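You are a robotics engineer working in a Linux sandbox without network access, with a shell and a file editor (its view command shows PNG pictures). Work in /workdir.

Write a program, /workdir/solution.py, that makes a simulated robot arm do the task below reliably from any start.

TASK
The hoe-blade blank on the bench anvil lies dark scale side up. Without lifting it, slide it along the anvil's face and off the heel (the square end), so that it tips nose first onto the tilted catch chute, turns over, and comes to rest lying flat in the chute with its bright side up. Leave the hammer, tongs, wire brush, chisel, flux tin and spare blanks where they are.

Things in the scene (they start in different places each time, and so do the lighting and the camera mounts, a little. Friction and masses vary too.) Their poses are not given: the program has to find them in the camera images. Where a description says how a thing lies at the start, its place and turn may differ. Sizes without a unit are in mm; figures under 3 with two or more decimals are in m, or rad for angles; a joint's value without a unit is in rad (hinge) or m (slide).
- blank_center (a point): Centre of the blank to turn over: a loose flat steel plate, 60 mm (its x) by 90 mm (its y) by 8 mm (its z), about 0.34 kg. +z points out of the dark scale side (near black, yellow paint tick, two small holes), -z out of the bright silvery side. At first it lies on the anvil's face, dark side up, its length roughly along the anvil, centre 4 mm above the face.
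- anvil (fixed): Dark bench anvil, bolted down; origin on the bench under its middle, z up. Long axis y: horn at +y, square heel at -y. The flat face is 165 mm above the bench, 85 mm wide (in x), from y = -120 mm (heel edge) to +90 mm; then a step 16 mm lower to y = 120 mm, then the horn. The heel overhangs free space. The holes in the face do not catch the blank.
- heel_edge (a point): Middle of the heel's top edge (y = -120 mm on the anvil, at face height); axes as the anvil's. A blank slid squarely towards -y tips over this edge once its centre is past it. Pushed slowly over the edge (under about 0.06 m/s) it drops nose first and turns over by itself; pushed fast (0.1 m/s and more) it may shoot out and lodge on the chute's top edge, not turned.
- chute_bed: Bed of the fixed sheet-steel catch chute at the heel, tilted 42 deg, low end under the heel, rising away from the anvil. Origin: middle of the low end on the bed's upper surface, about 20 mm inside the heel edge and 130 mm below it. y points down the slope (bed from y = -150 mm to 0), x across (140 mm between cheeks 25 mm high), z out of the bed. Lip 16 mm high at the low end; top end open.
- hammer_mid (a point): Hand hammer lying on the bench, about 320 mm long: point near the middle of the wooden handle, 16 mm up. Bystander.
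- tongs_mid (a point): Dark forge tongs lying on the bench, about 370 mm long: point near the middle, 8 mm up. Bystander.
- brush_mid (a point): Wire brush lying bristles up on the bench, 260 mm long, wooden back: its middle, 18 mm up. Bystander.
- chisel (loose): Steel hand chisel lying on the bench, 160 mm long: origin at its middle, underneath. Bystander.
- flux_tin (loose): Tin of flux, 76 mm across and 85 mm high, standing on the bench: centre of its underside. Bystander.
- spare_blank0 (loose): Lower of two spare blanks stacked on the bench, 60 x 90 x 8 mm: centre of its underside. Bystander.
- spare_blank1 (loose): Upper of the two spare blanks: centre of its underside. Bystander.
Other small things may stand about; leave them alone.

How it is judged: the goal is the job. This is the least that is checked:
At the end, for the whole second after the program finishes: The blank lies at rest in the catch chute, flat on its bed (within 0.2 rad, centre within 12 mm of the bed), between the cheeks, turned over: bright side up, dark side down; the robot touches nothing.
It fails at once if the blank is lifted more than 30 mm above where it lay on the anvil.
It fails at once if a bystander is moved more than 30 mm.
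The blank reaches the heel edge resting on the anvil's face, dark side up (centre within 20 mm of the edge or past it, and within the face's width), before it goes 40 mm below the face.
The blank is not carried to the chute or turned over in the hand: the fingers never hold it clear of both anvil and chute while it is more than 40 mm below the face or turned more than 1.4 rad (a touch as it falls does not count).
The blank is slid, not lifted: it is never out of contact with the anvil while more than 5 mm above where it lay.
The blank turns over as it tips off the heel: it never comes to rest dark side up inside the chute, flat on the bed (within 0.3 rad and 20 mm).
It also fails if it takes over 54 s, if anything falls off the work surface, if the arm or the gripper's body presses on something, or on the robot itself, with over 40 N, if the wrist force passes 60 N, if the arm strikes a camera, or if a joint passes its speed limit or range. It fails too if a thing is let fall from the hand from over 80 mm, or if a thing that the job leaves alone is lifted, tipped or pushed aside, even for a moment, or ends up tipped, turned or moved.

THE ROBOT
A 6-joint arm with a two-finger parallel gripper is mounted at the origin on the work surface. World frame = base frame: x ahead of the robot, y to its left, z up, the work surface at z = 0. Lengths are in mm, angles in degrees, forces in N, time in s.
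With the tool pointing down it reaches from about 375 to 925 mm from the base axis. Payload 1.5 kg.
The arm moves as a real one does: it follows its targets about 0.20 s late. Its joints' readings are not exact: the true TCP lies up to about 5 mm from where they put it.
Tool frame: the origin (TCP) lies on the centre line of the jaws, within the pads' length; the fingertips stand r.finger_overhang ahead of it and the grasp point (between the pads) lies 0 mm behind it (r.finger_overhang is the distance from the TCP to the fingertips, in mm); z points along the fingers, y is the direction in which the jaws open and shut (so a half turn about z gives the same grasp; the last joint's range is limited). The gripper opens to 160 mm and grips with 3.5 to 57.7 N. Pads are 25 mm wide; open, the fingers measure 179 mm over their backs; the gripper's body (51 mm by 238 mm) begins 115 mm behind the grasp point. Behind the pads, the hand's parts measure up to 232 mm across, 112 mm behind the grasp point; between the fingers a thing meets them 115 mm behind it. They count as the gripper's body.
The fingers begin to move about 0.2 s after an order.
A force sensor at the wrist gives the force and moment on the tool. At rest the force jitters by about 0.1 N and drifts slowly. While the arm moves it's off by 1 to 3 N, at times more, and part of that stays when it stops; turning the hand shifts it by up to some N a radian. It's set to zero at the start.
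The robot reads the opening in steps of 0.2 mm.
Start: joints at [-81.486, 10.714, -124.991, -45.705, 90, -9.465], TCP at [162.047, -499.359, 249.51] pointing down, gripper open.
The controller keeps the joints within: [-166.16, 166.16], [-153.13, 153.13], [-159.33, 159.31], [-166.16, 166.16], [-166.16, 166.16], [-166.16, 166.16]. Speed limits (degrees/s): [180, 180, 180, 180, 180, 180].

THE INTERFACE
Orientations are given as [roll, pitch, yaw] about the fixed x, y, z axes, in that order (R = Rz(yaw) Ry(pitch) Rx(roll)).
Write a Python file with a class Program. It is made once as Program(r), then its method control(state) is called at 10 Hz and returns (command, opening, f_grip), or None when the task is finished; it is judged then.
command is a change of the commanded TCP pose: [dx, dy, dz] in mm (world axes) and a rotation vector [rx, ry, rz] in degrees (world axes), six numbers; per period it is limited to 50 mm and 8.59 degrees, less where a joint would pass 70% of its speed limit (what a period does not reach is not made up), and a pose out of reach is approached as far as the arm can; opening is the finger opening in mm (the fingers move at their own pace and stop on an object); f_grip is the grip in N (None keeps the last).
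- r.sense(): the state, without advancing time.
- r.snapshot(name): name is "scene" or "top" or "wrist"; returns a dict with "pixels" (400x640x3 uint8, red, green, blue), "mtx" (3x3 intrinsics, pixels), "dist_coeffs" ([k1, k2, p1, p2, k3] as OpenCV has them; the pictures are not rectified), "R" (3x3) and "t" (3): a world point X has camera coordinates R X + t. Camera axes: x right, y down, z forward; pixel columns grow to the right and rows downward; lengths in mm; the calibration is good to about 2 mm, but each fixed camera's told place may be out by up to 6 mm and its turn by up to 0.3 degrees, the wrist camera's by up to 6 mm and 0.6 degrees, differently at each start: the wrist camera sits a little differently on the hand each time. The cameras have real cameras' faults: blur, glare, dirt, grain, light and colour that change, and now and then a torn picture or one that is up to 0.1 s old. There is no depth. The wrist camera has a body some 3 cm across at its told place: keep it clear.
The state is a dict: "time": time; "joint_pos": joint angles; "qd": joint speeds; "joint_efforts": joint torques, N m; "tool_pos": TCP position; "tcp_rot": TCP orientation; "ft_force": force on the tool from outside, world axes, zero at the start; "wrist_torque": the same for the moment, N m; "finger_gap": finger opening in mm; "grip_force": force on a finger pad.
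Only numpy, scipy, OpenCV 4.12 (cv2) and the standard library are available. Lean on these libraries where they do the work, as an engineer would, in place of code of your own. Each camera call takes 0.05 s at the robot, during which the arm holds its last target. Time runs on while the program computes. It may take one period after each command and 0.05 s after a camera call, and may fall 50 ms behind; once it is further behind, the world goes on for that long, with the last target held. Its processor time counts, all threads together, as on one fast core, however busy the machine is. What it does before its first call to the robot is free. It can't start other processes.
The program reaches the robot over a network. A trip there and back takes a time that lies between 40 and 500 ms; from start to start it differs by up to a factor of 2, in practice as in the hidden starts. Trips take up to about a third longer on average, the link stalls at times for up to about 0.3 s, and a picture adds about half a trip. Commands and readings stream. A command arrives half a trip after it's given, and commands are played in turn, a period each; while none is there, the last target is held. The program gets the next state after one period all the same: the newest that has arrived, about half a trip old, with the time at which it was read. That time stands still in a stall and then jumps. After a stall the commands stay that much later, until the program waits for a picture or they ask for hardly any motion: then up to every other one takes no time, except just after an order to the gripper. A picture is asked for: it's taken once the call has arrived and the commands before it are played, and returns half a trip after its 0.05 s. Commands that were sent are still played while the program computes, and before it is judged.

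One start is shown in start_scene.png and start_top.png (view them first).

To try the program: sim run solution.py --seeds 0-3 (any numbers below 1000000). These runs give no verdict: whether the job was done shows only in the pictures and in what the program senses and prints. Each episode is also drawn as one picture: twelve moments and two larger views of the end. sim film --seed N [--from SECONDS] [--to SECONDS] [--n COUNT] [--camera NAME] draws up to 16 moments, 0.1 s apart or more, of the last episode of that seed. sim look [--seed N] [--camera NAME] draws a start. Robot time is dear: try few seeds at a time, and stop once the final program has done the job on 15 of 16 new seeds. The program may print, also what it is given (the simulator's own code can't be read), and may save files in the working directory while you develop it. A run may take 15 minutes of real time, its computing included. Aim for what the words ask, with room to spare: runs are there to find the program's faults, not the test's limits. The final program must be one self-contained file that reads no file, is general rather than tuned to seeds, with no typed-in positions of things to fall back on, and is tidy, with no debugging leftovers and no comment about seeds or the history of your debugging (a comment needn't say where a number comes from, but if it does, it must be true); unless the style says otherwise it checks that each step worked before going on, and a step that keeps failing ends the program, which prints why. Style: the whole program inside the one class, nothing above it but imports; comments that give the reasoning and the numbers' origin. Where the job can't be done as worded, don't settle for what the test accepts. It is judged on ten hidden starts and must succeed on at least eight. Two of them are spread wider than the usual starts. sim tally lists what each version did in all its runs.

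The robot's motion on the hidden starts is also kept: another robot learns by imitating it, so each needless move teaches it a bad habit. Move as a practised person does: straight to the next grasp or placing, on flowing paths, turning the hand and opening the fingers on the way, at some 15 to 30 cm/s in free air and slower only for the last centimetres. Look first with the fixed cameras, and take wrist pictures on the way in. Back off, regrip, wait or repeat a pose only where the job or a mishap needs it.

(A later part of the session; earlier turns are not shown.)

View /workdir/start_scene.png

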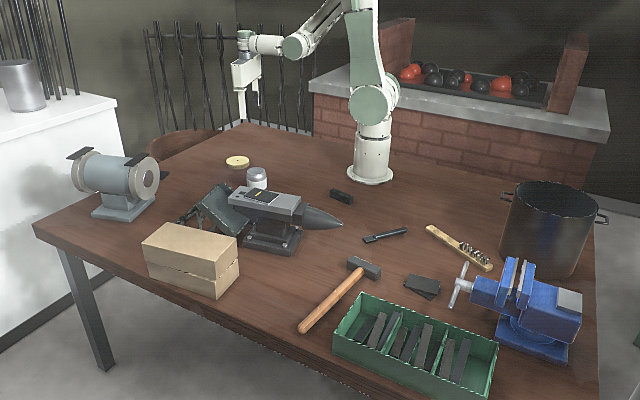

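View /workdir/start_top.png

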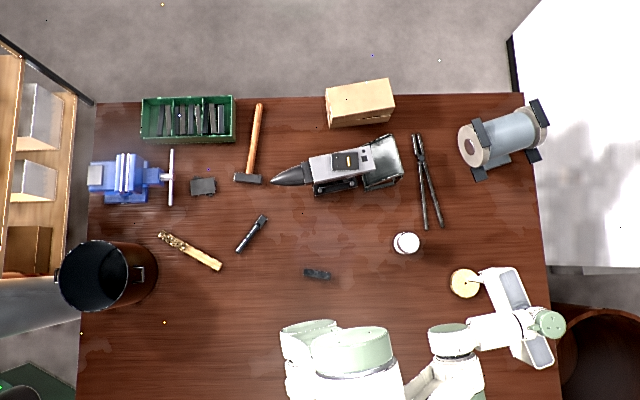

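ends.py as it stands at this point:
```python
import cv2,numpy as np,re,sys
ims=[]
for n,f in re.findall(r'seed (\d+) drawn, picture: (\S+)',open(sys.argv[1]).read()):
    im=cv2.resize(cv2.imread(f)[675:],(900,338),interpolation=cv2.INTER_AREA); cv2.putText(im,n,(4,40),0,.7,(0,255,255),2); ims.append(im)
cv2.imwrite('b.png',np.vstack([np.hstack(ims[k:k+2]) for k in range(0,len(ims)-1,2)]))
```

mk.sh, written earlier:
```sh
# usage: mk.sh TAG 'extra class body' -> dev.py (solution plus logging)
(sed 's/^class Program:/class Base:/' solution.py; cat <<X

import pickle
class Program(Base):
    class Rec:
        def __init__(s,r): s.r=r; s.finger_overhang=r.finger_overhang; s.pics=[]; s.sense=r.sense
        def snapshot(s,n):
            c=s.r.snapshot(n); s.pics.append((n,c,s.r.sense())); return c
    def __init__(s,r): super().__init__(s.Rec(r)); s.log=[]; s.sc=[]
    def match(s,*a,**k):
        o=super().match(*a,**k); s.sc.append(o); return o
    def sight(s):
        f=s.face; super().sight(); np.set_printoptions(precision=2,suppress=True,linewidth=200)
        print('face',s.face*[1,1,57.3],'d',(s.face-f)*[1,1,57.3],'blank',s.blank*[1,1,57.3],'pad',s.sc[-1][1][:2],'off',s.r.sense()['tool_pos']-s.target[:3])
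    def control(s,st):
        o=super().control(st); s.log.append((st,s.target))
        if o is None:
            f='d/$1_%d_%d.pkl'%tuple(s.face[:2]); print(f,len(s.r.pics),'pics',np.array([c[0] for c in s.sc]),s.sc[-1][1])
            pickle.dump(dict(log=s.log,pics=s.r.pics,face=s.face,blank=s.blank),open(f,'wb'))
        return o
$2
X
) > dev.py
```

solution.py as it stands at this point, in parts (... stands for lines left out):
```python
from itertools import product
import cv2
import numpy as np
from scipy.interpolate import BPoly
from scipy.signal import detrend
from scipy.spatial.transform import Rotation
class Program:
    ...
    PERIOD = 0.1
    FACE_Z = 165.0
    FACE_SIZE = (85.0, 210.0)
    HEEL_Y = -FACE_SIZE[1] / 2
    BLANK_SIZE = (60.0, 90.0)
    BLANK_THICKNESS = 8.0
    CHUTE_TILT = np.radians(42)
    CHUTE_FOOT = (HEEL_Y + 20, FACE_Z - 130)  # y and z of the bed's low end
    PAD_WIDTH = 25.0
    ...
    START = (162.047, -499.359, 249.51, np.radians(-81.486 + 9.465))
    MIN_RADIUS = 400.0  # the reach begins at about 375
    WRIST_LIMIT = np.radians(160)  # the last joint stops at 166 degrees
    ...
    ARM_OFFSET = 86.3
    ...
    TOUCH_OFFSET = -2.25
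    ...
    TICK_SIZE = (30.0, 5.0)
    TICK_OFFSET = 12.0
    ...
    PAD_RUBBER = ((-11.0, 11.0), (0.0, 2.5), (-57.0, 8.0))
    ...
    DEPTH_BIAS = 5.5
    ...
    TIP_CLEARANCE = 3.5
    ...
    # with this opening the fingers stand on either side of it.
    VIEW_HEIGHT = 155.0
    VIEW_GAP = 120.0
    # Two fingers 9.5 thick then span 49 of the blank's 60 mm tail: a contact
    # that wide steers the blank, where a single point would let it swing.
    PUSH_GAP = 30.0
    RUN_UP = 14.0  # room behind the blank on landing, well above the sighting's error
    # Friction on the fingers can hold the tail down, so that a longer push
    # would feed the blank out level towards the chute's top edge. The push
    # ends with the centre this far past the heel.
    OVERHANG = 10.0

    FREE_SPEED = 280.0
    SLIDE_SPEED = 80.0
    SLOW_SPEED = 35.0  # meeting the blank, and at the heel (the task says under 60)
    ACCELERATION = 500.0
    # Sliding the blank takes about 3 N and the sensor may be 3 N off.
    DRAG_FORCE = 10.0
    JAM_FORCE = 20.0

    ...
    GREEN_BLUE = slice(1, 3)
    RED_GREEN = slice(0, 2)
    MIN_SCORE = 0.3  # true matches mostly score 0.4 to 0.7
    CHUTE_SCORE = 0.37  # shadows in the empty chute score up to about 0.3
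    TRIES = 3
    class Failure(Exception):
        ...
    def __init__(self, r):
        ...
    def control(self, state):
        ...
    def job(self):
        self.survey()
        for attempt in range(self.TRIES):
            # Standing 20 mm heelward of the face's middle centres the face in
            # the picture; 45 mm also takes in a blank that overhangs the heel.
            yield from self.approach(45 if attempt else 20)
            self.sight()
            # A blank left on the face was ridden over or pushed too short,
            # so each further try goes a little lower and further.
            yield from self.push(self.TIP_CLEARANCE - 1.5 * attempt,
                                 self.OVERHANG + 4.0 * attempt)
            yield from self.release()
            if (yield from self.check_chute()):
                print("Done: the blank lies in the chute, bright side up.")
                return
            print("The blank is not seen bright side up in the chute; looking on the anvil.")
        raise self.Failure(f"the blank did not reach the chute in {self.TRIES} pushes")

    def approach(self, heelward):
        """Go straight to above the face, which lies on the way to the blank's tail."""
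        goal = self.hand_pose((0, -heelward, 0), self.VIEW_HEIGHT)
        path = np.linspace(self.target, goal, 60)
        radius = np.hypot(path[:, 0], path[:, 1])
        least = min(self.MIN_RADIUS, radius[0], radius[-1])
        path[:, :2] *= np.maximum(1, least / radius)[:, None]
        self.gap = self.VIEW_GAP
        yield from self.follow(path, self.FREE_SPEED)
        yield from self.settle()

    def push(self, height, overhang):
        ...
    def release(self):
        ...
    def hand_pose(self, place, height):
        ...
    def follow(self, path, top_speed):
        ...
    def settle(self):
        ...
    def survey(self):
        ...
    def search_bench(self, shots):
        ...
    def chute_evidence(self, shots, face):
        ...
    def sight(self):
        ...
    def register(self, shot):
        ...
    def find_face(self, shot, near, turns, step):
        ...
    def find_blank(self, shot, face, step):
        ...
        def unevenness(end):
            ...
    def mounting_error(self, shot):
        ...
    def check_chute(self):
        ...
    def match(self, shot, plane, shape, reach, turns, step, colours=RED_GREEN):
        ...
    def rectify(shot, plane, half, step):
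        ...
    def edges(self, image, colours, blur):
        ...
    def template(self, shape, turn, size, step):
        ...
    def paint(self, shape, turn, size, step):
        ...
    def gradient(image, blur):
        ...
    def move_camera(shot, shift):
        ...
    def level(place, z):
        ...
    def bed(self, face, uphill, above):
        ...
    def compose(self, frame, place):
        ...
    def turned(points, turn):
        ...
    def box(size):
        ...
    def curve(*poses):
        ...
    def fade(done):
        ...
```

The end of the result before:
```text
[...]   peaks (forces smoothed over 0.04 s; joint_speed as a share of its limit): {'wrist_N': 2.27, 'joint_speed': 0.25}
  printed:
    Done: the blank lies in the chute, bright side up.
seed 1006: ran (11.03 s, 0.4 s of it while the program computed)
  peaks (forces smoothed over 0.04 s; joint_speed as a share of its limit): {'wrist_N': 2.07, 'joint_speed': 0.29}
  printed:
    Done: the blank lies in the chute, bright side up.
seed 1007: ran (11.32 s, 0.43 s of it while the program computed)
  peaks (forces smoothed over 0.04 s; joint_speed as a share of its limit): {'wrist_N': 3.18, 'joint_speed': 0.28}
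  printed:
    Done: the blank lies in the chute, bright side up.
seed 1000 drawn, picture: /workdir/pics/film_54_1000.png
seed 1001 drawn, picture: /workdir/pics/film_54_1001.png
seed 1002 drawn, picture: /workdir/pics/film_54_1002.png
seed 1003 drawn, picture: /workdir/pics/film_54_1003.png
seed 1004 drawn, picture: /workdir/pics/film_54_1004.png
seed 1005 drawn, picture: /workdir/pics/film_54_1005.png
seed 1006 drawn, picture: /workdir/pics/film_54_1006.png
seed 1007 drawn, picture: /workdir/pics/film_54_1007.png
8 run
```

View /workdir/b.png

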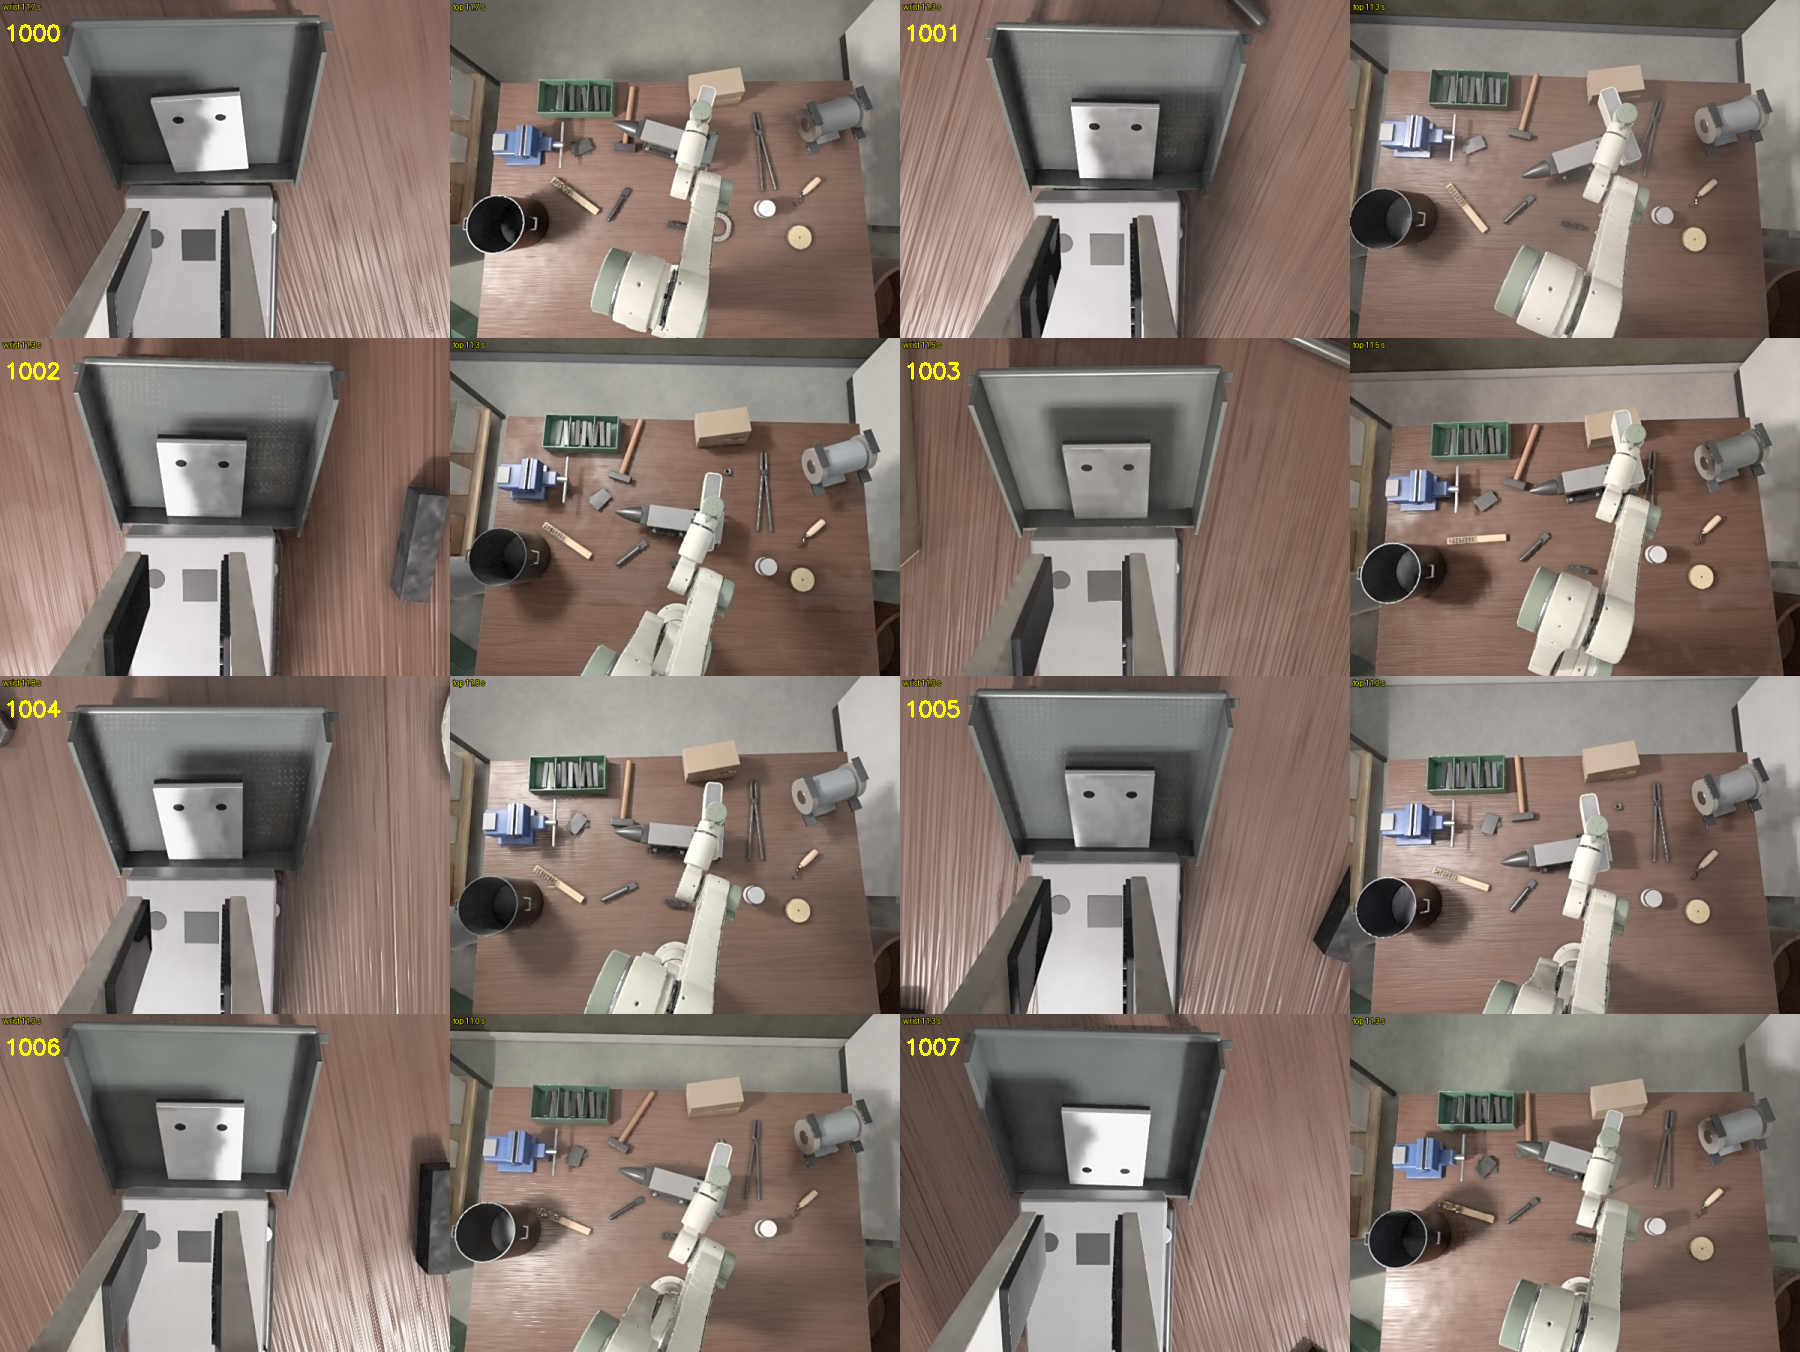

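```bash
cd /workdir; sim run solution.py --seeds 52010-52017 | tee r2.txt | grep -v drawn; python3 ends.py r2.txt; sim tally | tail -12; sed -n 215,275p solution.py
```

View /workdir/b.png

```text
seed 52010: ran (11.58 s, 0.42 s of it while the program computed)
  peaks (forces smoothed over 0.04 s; joint_speed as a share of its limit): {'wrist_N': 4.59, 'joint_speed': 0.24}
  printed:
    Done: the blank lies in the chute, bright side up.
seed 52011: ran (11.45 s, 0.42 s of it while the program computed)
  peaks (forces smoothed over 0.04 s; joint_speed as a share of its limit): {'wrist_N': 3.45, 'joint_speed': 0.31}
  printed:
    Done: the blank lies in the chute, bright side up.
seed 52012: ran (11.17 s, 0.42 s of it while the program computed)
  peaks (forces smoothed over 0.04 s; joint_speed as a share of its limit): {'wrist_N': 2.55, 'joint_speed': 0.27}
  printed:
    Done: the blank lies in the chute, bright side up.
seed 52013: ran (11.6 s, 0.43 s of it while the program computed)
  peaks (forces smoothed over 0.04 s; joint_speed as a share of its limit): {'wrist_N': 5.34, 'joint_speed': 0.22}
  printed:
    Done: the blank lies in the chute, bright side up.
seed 52014: ran (10.92 s, 0.42 s of it while the program computed)
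  peaks (forces smoothed over 0.04 s; joint_speed as a share of its limit): {'wrist_N': 3.04, 'joint_speed': 0.28}
  printed:
    Done: the blank lies in the chute, bright side up.
seed 52015: ran (11.28 s, 0.47 s of it while the program computed)
  peaks (forces smoothed over 0.04 s; joint_speed as a share of its limit): {'wrist_N': 3.91, 'joint_speed': 0.25}
  printed:
    Done: the blank lies in the chute, bright side up.
seed 52016: ran (10.7 s, 0.51 s of it while the program computed)
  peaks (forces smoothed over 0.04 s; joint_speed as a share of its limit): {'wrist_N': 3.83, 'joint_speed': 0.26}
  printed:
    Done: the blank lies in the chute, bright side up.
seed 52017: ran (10.67 s, 0.47 s of it while the program computed)
  peaks (forces smoothed over 0.04 s; joint_speed as a share of its limit): {'wrist_N': 3.72, 'joint_speed': 0.29}
  printed:
    Done: the blank lies in the chute, bright side up.
8 run
version 3, ex.py: 3 runs, on seeds 0-2; peak wrist force 42 N, highest fall 38 mm, largest shift of a thing to be left alone 0 mm
version 4, ex2.py: 10 runs, on seeds 0-2,5,9,11-12,16,18-19; peak wrist force 18 N, highest fall 0 mm, largest shift of a thing to be left alone 0 mm
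version 5, dev.py: 4 runs, on seeds 0,4-5,16; peak wrist force 4 N, highest fall 70 mm, largest shift of a thing to be left alone 0 mm
version 6, dev.py: 1 runs, on seeds 17; peak wrist force 5 N, highest fall 0 mm, largest shift of a thing to be left alone 0 mm
version 7, dev.py: 1 runs, on seeds 12; peak wrist force 5 N, highest fall 36 mm, largest shift of a thing to be left alone 0 mm
version 8, dev.py: 1 runs, on seeds 19; peak wrist force 7 N, highest fall 74 mm, largest shift of a thing to be left alone 0 mm
version 9, dev.py: 1 runs, on seeds 18; peak wrist force 2 N, highest fall 48 mm, largest shift of a thing to be left alone 0 mm
version 10, dev.py: 1 runs, on seeds 17; peak wrist force 60 N, highest fall 0 mm, largest shift of a thing to be left alone 0 mm
version 11, dev.py: 1 runs, on seeds 9; peak wrist force 5 N, highest fall 49 mm, largest shift of a thing to be left alone 0 mm
version 12, dev.py: 2 runs, on seeds 4,17; peak wrist force 5 N, highest fall 61 mm, largest shift of a thing to be left alone 0 mm
version 13, dev.py: 1 runs, on seeds 7; peak wrist force 5 N, highest fall 72 mm, largest shift of a thing to be left alone 0 mm
version 14, solution.py as it stands: 16 runs, on seeds 1000-1007,52010-52017; peak wrist force 5 N, highest fall 71 mm, largest shift of a thing to be left alone 0 mm
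        for now in np.linspace(0, time[-1], int(np.ceil(time[-1] / self.PERIOD)) + 1)[1:]:
            yield np.array([np.interp(now, time, column) for column in path.T])

    def settle(self):
        """Let the arm make up its 0.2 s of lag, and check that it arrives."""
        for waited in range(20):
            yield self.target
            # The reading is itself late: once it is this near, the arm will
            # have arrived by the time a picture is taken.
            if waited and np.linalg.norm(self.state["tool_pos"] - self.target[:3]) < 12:
                return
        raise self.Failure("the arm does not reach its target")

    # ---- Seeing ----

    def survey(self):
        """Place the anvil with the fixed cameras, to about 10 mm."""
        for _ in range(self.TRIES):
            shots = [self.r.snapshot(name) for name in ("top", "scene")]
            rough = self.search_bench(shots)
            fits = []
            for shot in shots:
                score, face = self.find_face(shot, rough, turns=range(-6, 7), step=2.5)
                if score > self.MIN_SCORE:
                    fits.append((shot, face))
            if not fits:
                continue
            middle = np.mean([face for _, face in fits], axis=0)
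            heading = max(((0, 0, 0), (0, 0, np.pi)),
                          key=lambda way: self.chute_evidence(shots, self.compose(middle, way)))
            self.face = self.compose(middle, heading)
            self.sightings = [self.find_blank(shot, self.compose(face, heading), step=2.5)[1]
                              for shot, face in fits]
            return
        raise self.Failure("the fixed cameras do not show the anvil's face")

    def search_bench(self, shots):
        """Find a bright face with a dark blank on it, anywhere ahead and within reach."""
        step, middle, half = 7.0, np.array([600.0, 0.0]), np.array([448.0, 602.0])
        plane = self.level((*middle, 0), self.FACE_Z)
        fields = [self.edges(self.rectify(shot, plane, half, step), self.GREEN_BLUE, 0.7)
                  for shot in shots]
        size = np.array([18, 18])  # half size in cells; holds the face at any turn
        best = (-np.inf, None)
        for turn in np.radians(range(-90, 90, 6)):
            face = self.template([(self.box(self.FACE_SIZE), 1)], turn, size, step)
            blank = self.template([(self.box(self.BLANK_SIZE), -1)], turn, size, step)
            # Where the blank's centre can be while the blank lies within the face.
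            room = self.paint([(self.box(np.subtract(self.FACE_SIZE, self.BLANK_SIZE)), 1)],
                              turn, size // 2, step) > 0.3
            total = 0
            for field in fields:
                blank_score = cv2.matchTemplate(field, blank, cv2.TM_CCORR)
                # The blank's outline is half as long as the face's and counts half.
                score = (cv2.matchTemplate(field, face, cv2.TM_CCORR)
                         + 0.5 * cv2.dilate(blank_score, room.astype(np.uint8)))
                # Each camera's calibration may be out by a cell.
                total = total + cv2.dilate(score, np.ones((3, 3), np.uint8))
            _, peak, _, cell = cv2.minMaxLoc(total)
            if peak > best[0]:
                best = (peak, np.r_[middle - half + (cell + size) * step, turn])
```

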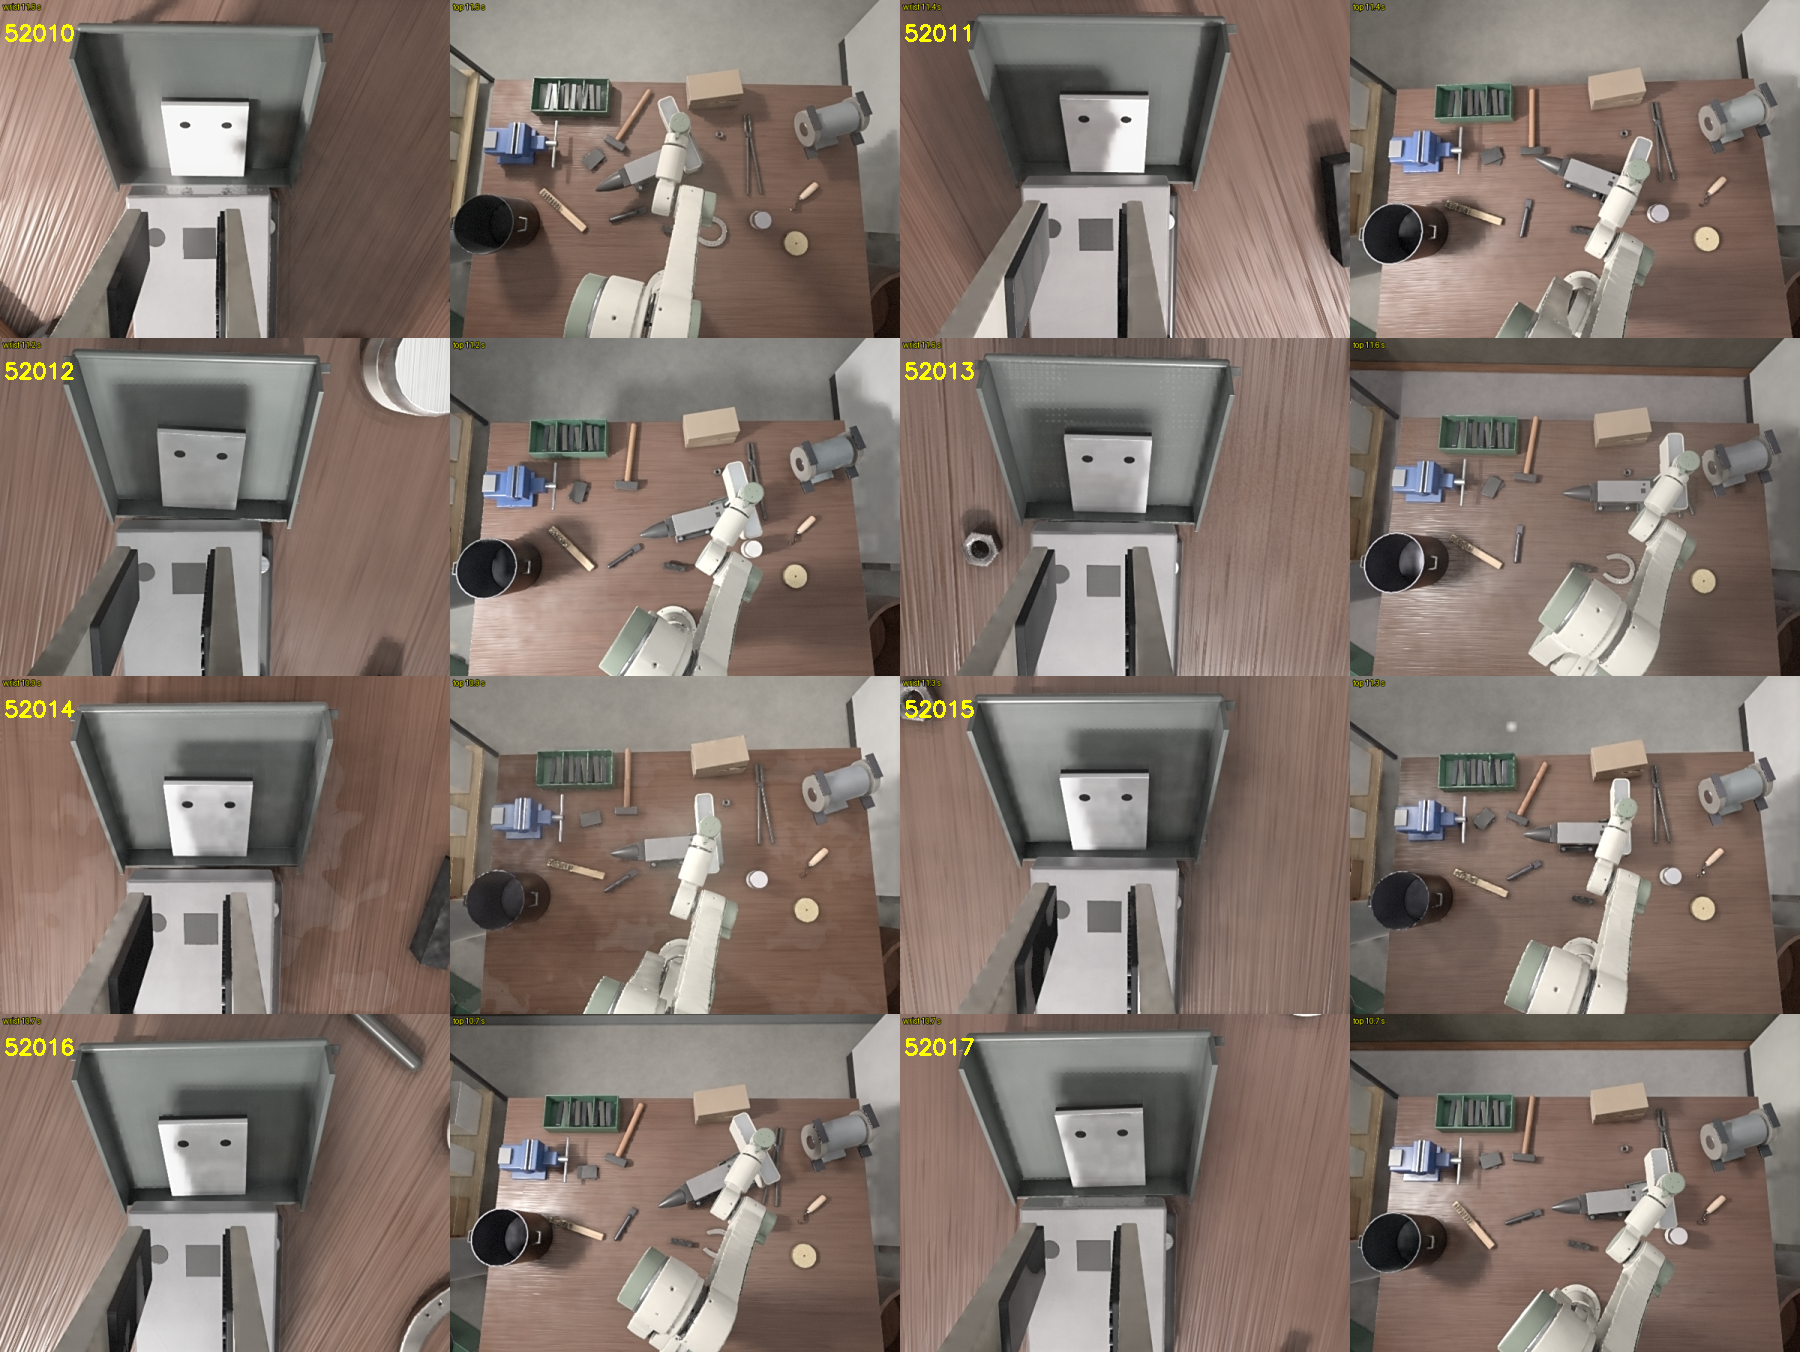

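```bash
cd /workdir; cat > fall.py <<'E'
import numpy as np
# plate tipping over an edge at the origin (x outwards), until a corner first meets the bed
E,MU=np.meshgrid([1,2,4,6,8,10,12,14,16,18,20,22,25,28,32],[.2,.3,.45,.6,.8,1.]); e=E.ravel()*1e-3; mu=MU.ravel()
x=e.copy(); z=0*e+.004; th=0*e; vx=0*e; vz=0*e; w=0*e; I=(.09**2+.008**2)/12; dt=4e-6
fall=0*e; ang=0*e; done=e<0; nb=np.array([-np.sin(.733),np.cos(.733)]); ft=0*e
for k in range(130000):
    c,s=np.cos(th),np.sin(th)   # axis (c,-s), normal (s,c); th clockwise
    u=-(x*c-z*s); d=.004-(x*s+z*c); px=vx-w*z; pz=vz+w*x
    N=np.where((d>0)&(abs(u)<.045)&(d<.002),np.maximum(2e6*d-1500*(px*s+pz*c),0),0)
    ft=np.clip(ft-2e6*(px*c-pz*s)*dt,-mu*N,mu*N)
    fx=N*s+ft*c; fz=N*c-ft*s
    vx+=fx*dt; vz+=(fz-9.81)*dt; w+=(x*fz-z*fx)/I*dt; x+=vx*dt; z+=vz*dt; th+=w*dt
    if k%50==0:
        h=(x+.02)*nb[0]+(z+.13)*nb[1]-.045*abs(c*nb[0]-s*nb[1])-.004*abs(s*nb[0]+c*nb[1])
        n=(h<0)&~done; fall[n]=(.004-z[n])*1e3; ang[n]=np.degrees(th[n]); done|=n
np.set_printoptions(linewidth=200); print(E[0].astype(int)); print(fall.reshape(E.shape).round().astype(int)); print(ang.reshape(E.shape).round().astype(int))
E
python3 fall.py
```

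```text
[ 1  2  4  6  8 10 12 14 16 18 20 22 25 28 32]
[[ 38  40  45  49  51  51  49  46  42  39  36  34  31  29  26]
 [ 42  46  53  58  61  60  57  52  46  42  38  36  32  30  26]
 [ 49  55  66  75  80  80  74  65  55  47  42  38  34  31  27]
 [ 58  66  81  95 100 100  96  84  69  56  46  40  35  31  28]
 [ 70  82 100  97  97  97  99 101  95  72  55  45  37  33  28]
 [ 83  97  97  94  94  95  96  99 101  98  70  52  39  34  29]]
[[ 66  72  81  87  90  89  86  81  76  70  64  60  53  47  40]
 [ 73  80  91  98 101 100  96  90  82  75  68  63  55  49  41]
 [ 84  92 106 115 120 120 114 105  94  83  74  67  58  51  42]
 [ 95 104 121 133 138 139 134 123 109  94  81  72  61  53  43]
 [109 120 139 143 144 144 142 140 132 111  92  79  65  55  45]
 [121 134 144 148 149 148 147 144 141 134 108  88  69  58  47]]
```

```bash
cd /workdir; python3 - <<'E'
s=open('solution.py').read()
def rep(a,b):
    global s
    assert s.count(a)==1,(s.count(a),a); s=s.replace(a,b)
a=s.index("    # Friction on the fingers can"); b=s.index("\n    FREE_SPEED")
s=s[:a]+'''    # Friction on the fingers holds the tail down, so the end of the push sets
    # how far past the heel the centre is when the blank tips. By a planar
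    # model of the fall, it spins most at about 10 mm and may land nearly flat
    # from 80 mm or more; near 30 its nose meets the bed square on and could
    # wedge. In between, the nose lands after some 45 mm and glances downhill.
    OVERHANG = 19.0
'''+s[b:]
rep("self.OVERHANG + 4.0 * attempt","self.OVERHANG + 2.0 * attempt")
open('solution.py','w').write(s)
E
bash mk.sh j '    OVERHANG=24'; sim run dev.py --seeds 7,19,18,1006 | tee r3.txt | grep -E "^seed.*(ran|stopped)|peaks|Done|Stop|not seen"; python3 ends.py r3.txt; sim tally | tail -1
```

View /workdir/b.png

```text
seed 7: ran (11.77 s, 0.55 s of it while the program computed)
  peaks (forces smoothed over 0.04 s; joint_speed as a share of its limit): {'wrist_N': 5.57, 'joint_speed': 0.29}
    Done: the blank lies in the chute, bright side up.
seed 19: ran (12.55 s, 0.61 s of it while the program computed)
  peaks (forces smoothed over 0.04 s; joint_speed as a share of its limit): {'wrist_N': 5.14, 'joint_speed': 0.31}
    Done: the blank lies in the chute, bright side up.
seed 18: ran (11.32 s, 0.6 s of it while the program computed)
  peaks (forces smoothed over 0.04 s; joint_speed as a share of its limit): {'wrist_N': 2.64, 'joint_speed': 0.3}
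    Done: the blank lies in the chute, bright side up.
seed 1006: ran (11.62 s, 0.58 s of it while the program computed)
  peaks (forces smoothed over 0.04 s; joint_speed as a share of its limit): {'wrist_N': 2.88, 'joint_speed': 0.29}
    Done: the blank lies in the chute, bright side up.
The program as it stands hasn't run.
```

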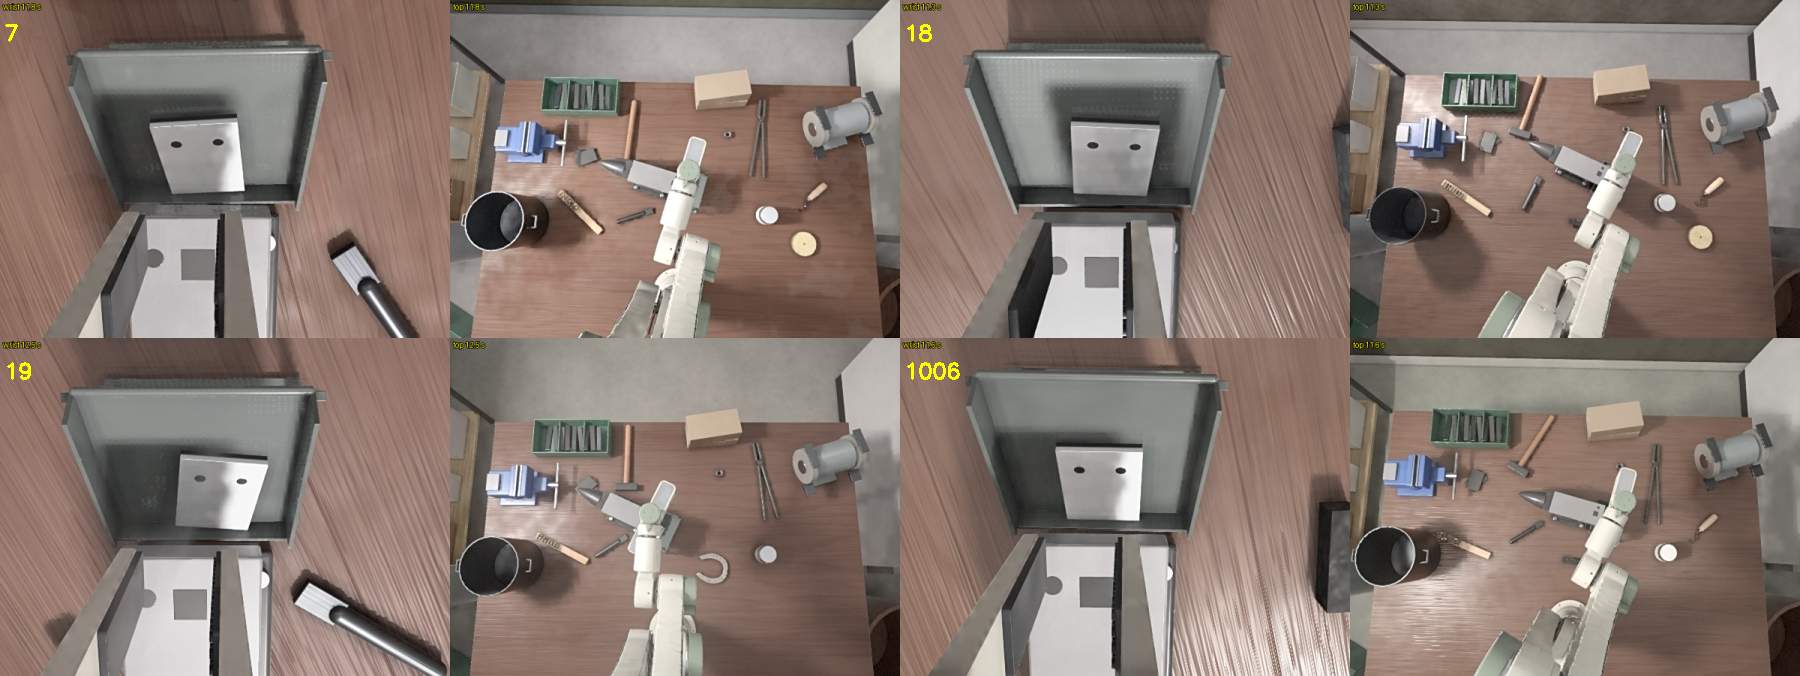

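```bash
cd /workdir; sim run solution.py --seeds 3000-3007 | tee r4.txt | grep -E "^seed.*(ran|stopped)|peaks|Done|Stop|not seen|met" | sed 's/peaks (.*): //' | paste - - -; python3 ends.py r4.txt; sim tally | tail -2
```

View /workdir/b.png

```text
seed 3000: ran (11.63 s, 0.48 s of it while the program computed)	  {'wrist_N': 4.0, 'joint_speed': 0.27}	    Done: the blank lies in the chute, bright side up.
seed 3001: ran (11.76 s, 0.48 s of it while the program computed)	  {'wrist_N': 5.02, 'joint_speed': 0.21}	    Done: the blank lies in the chute, bright side up.
seed 3002: ran (11.88 s, 0.47 s of it while the program computed)	  {'wrist_N': 3.46, 'joint_speed': 0.24}	    Done: the blank lies in the chute, bright side up.
seed 3003: ran (11.36 s, 0.47 s of it while the program computed)	  {'wrist_N': 4.17, 'joint_speed': 0.23}	    Done: the blank lies in the chute, bright side up.
seed 3004: ran (11.22 s, 0.47 s of it while the program computed)	  {'wrist_N': 5.7, 'joint_speed': 0.22}	    Done: the blank lies in the chute, bright side up.
seed 3005: ran (11.92 s, 0.45 s of it while the program computed)	  {'wrist_N': 5.4, 'joint_speed': 0.21}	    Done: the blank lies in the chute, bright side up.
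seed 3006: ran (12.72 s, 0.42 s of it while the program computed)	  {'wrist_N': 3.76, 'joint_speed': 0.25}	    Done: the blank lies in the chute, bright side up.
seed 3007: ran (12.38 s, 0.41 s of it while the program computed)	  {'wrist_N': 5.17, 'joint_speed': 0.21}	    Done: the blank lies in the chute, bright side up.
version 15, dev.py: 4 runs, on seeds 7,18-19,1006; peak wrist force 6 N, highest fall 35 mm, largest shift of a thing to be left alone 0 mm
version 16, solution.py as it stands: 8 runs, on seeds 3000-3007; peak wrist force 6 N, highest fall 52 mm, largest shift of a thing to be left alone 0 mm
```

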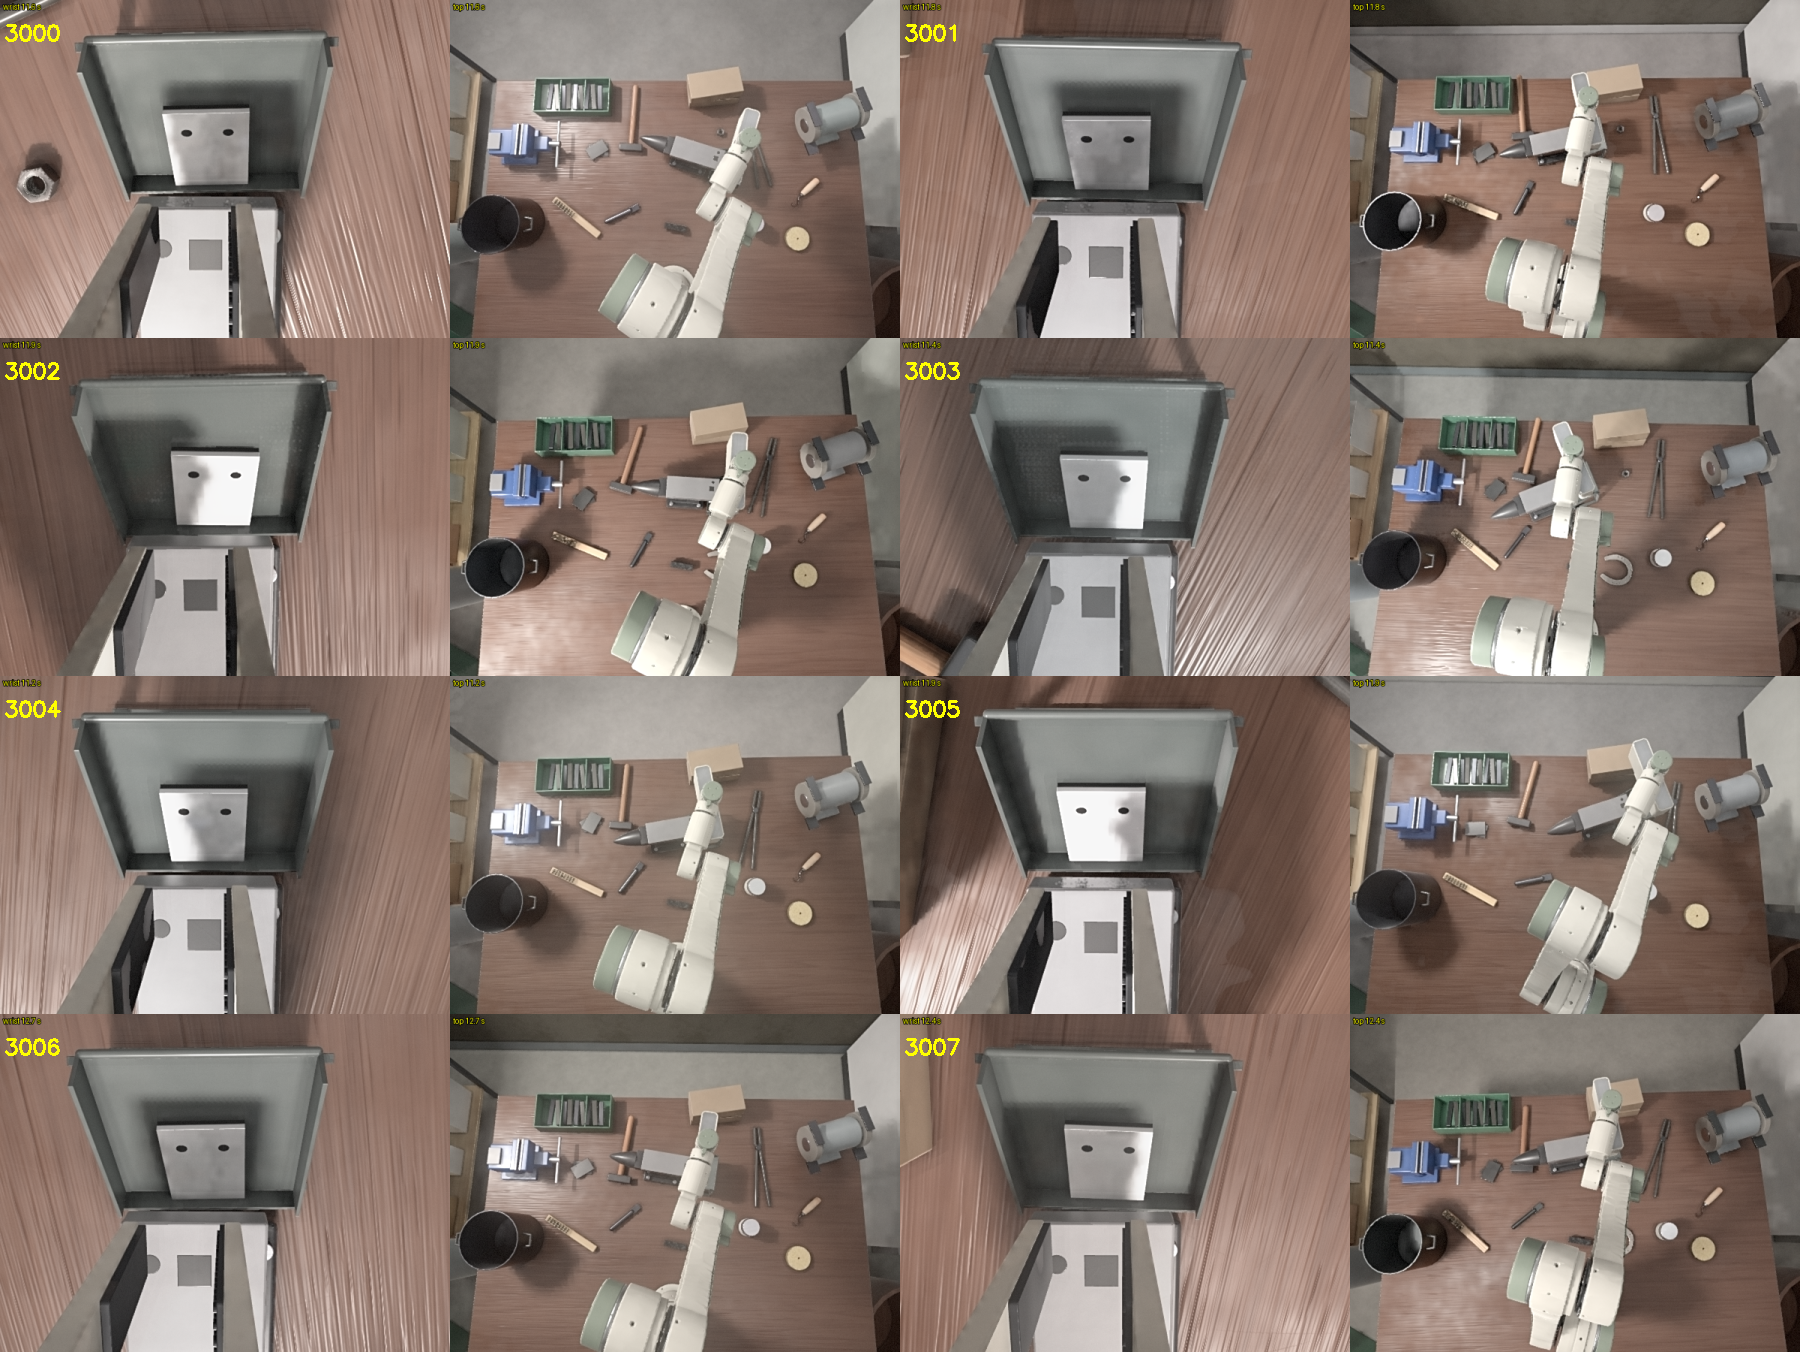

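```bash
cd /workdir; sim run solution.py --seeds 77000-77007 | tee r5.txt | grep -E "^seed.*(ran|stopped)|peaks|Done|Stop|not seen|met" | sed 's/peaks (.*): //' | paste - - -; python3 ends.py r5.txt; sim tally | tail -1; grep -nE "seed|dbg|pickle|open\(" solution.py
```

View /workdir/b.png

```text
seed 77000: ran (11.27 s, 0.51 s of it while the program computed)	  {'wrist_N': 4.68, 'joint_speed': 0.31}	    Done: the blank lies in the chute, bright side up.
seed 77001: ran (12.22 s, 0.5 s of it while the program computed)	  {'wrist_N': 5.05, 'joint_speed': 0.24}	    Done: the blank lies in the chute, bright side up.
seed 77002: ran (12.12 s, 0.5 s of it while the program computed)	  {'wrist_N': 3.2, 'joint_speed': 0.25}	    Done: the blank lies in the chute, bright side up.
seed 77003: ran (12.13 s, 0.49 s of it while the program computed)	  {'wrist_N': 3.56, 'joint_speed': 0.27}	    Done: the blank lies in the chute, bright side up.
seed 77004: ran (10.97 s, 0.46 s of it while the program computed)	  {'wrist_N': 2.85, 'joint_speed': 0.21}	    Done: the blank lies in the chute, bright side up.
seed 77005: ran (11.29 s, 0.43 s of it while the program computed)	  {'wrist_N': 4.24, 'joint_speed': 0.21}	    Done: the blank lies in the chute, bright side up.
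seed 77006: ran (10.86 s, 0.41 s of it while the program computed)	  {'wrist_N': 3.86, 'joint_speed': 0.25}	    Done: the blank lies in the chute, bright side up.
seed 77007: ran (12.54 s, 0.43 s of it while the program computed)	  {'wrist_N': 4.19, 'joint_speed': 0.23}	    Done: the blank lies in the chute, bright side up.
version 16, solution.py as it stands: 16 runs, on seeds 3000-3007,77000-77007; peak wrist force 6 N, highest fall 52 mm, largest shift of a thing to be left alone 0 mm
```

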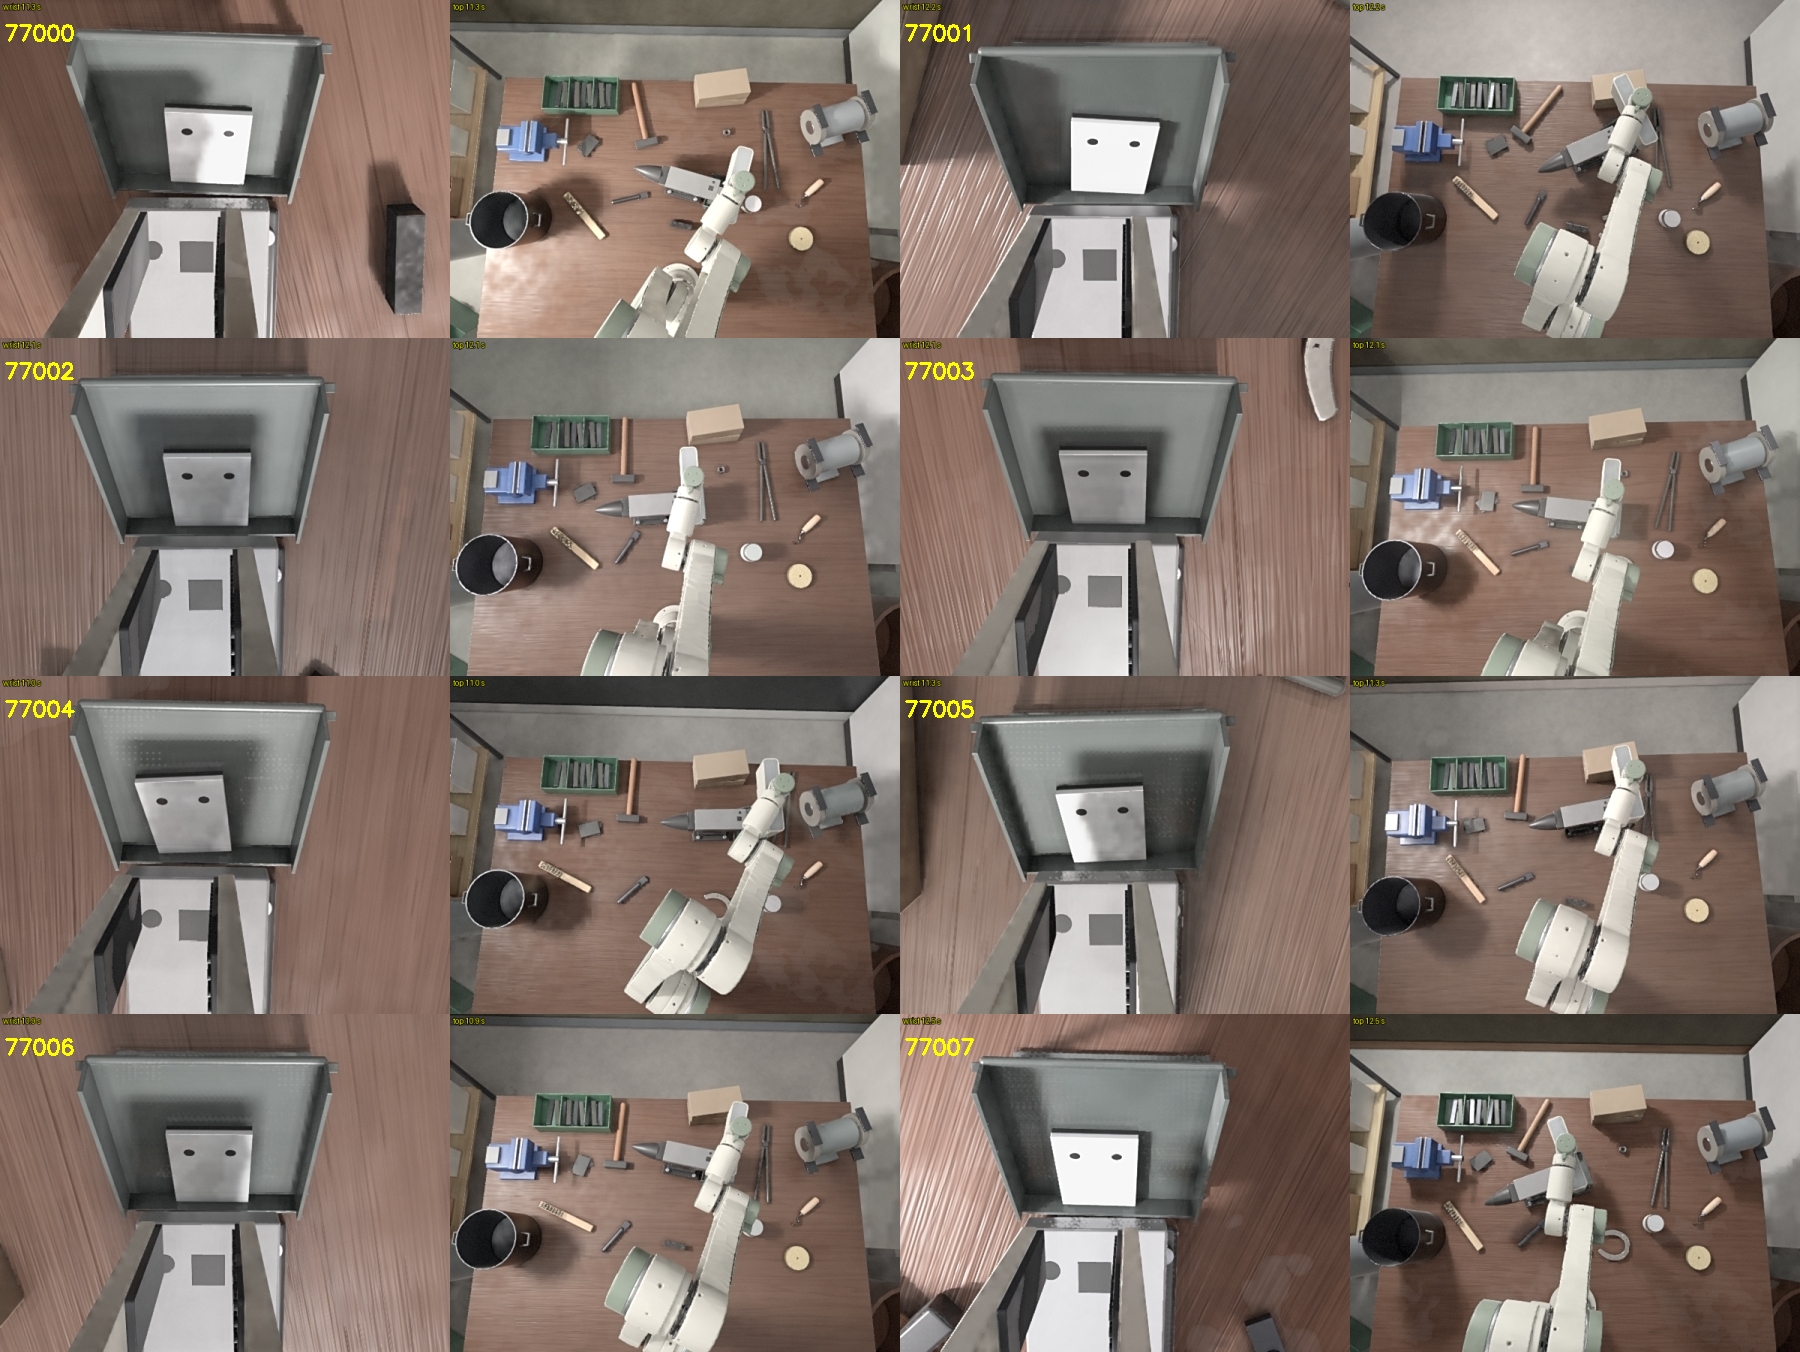

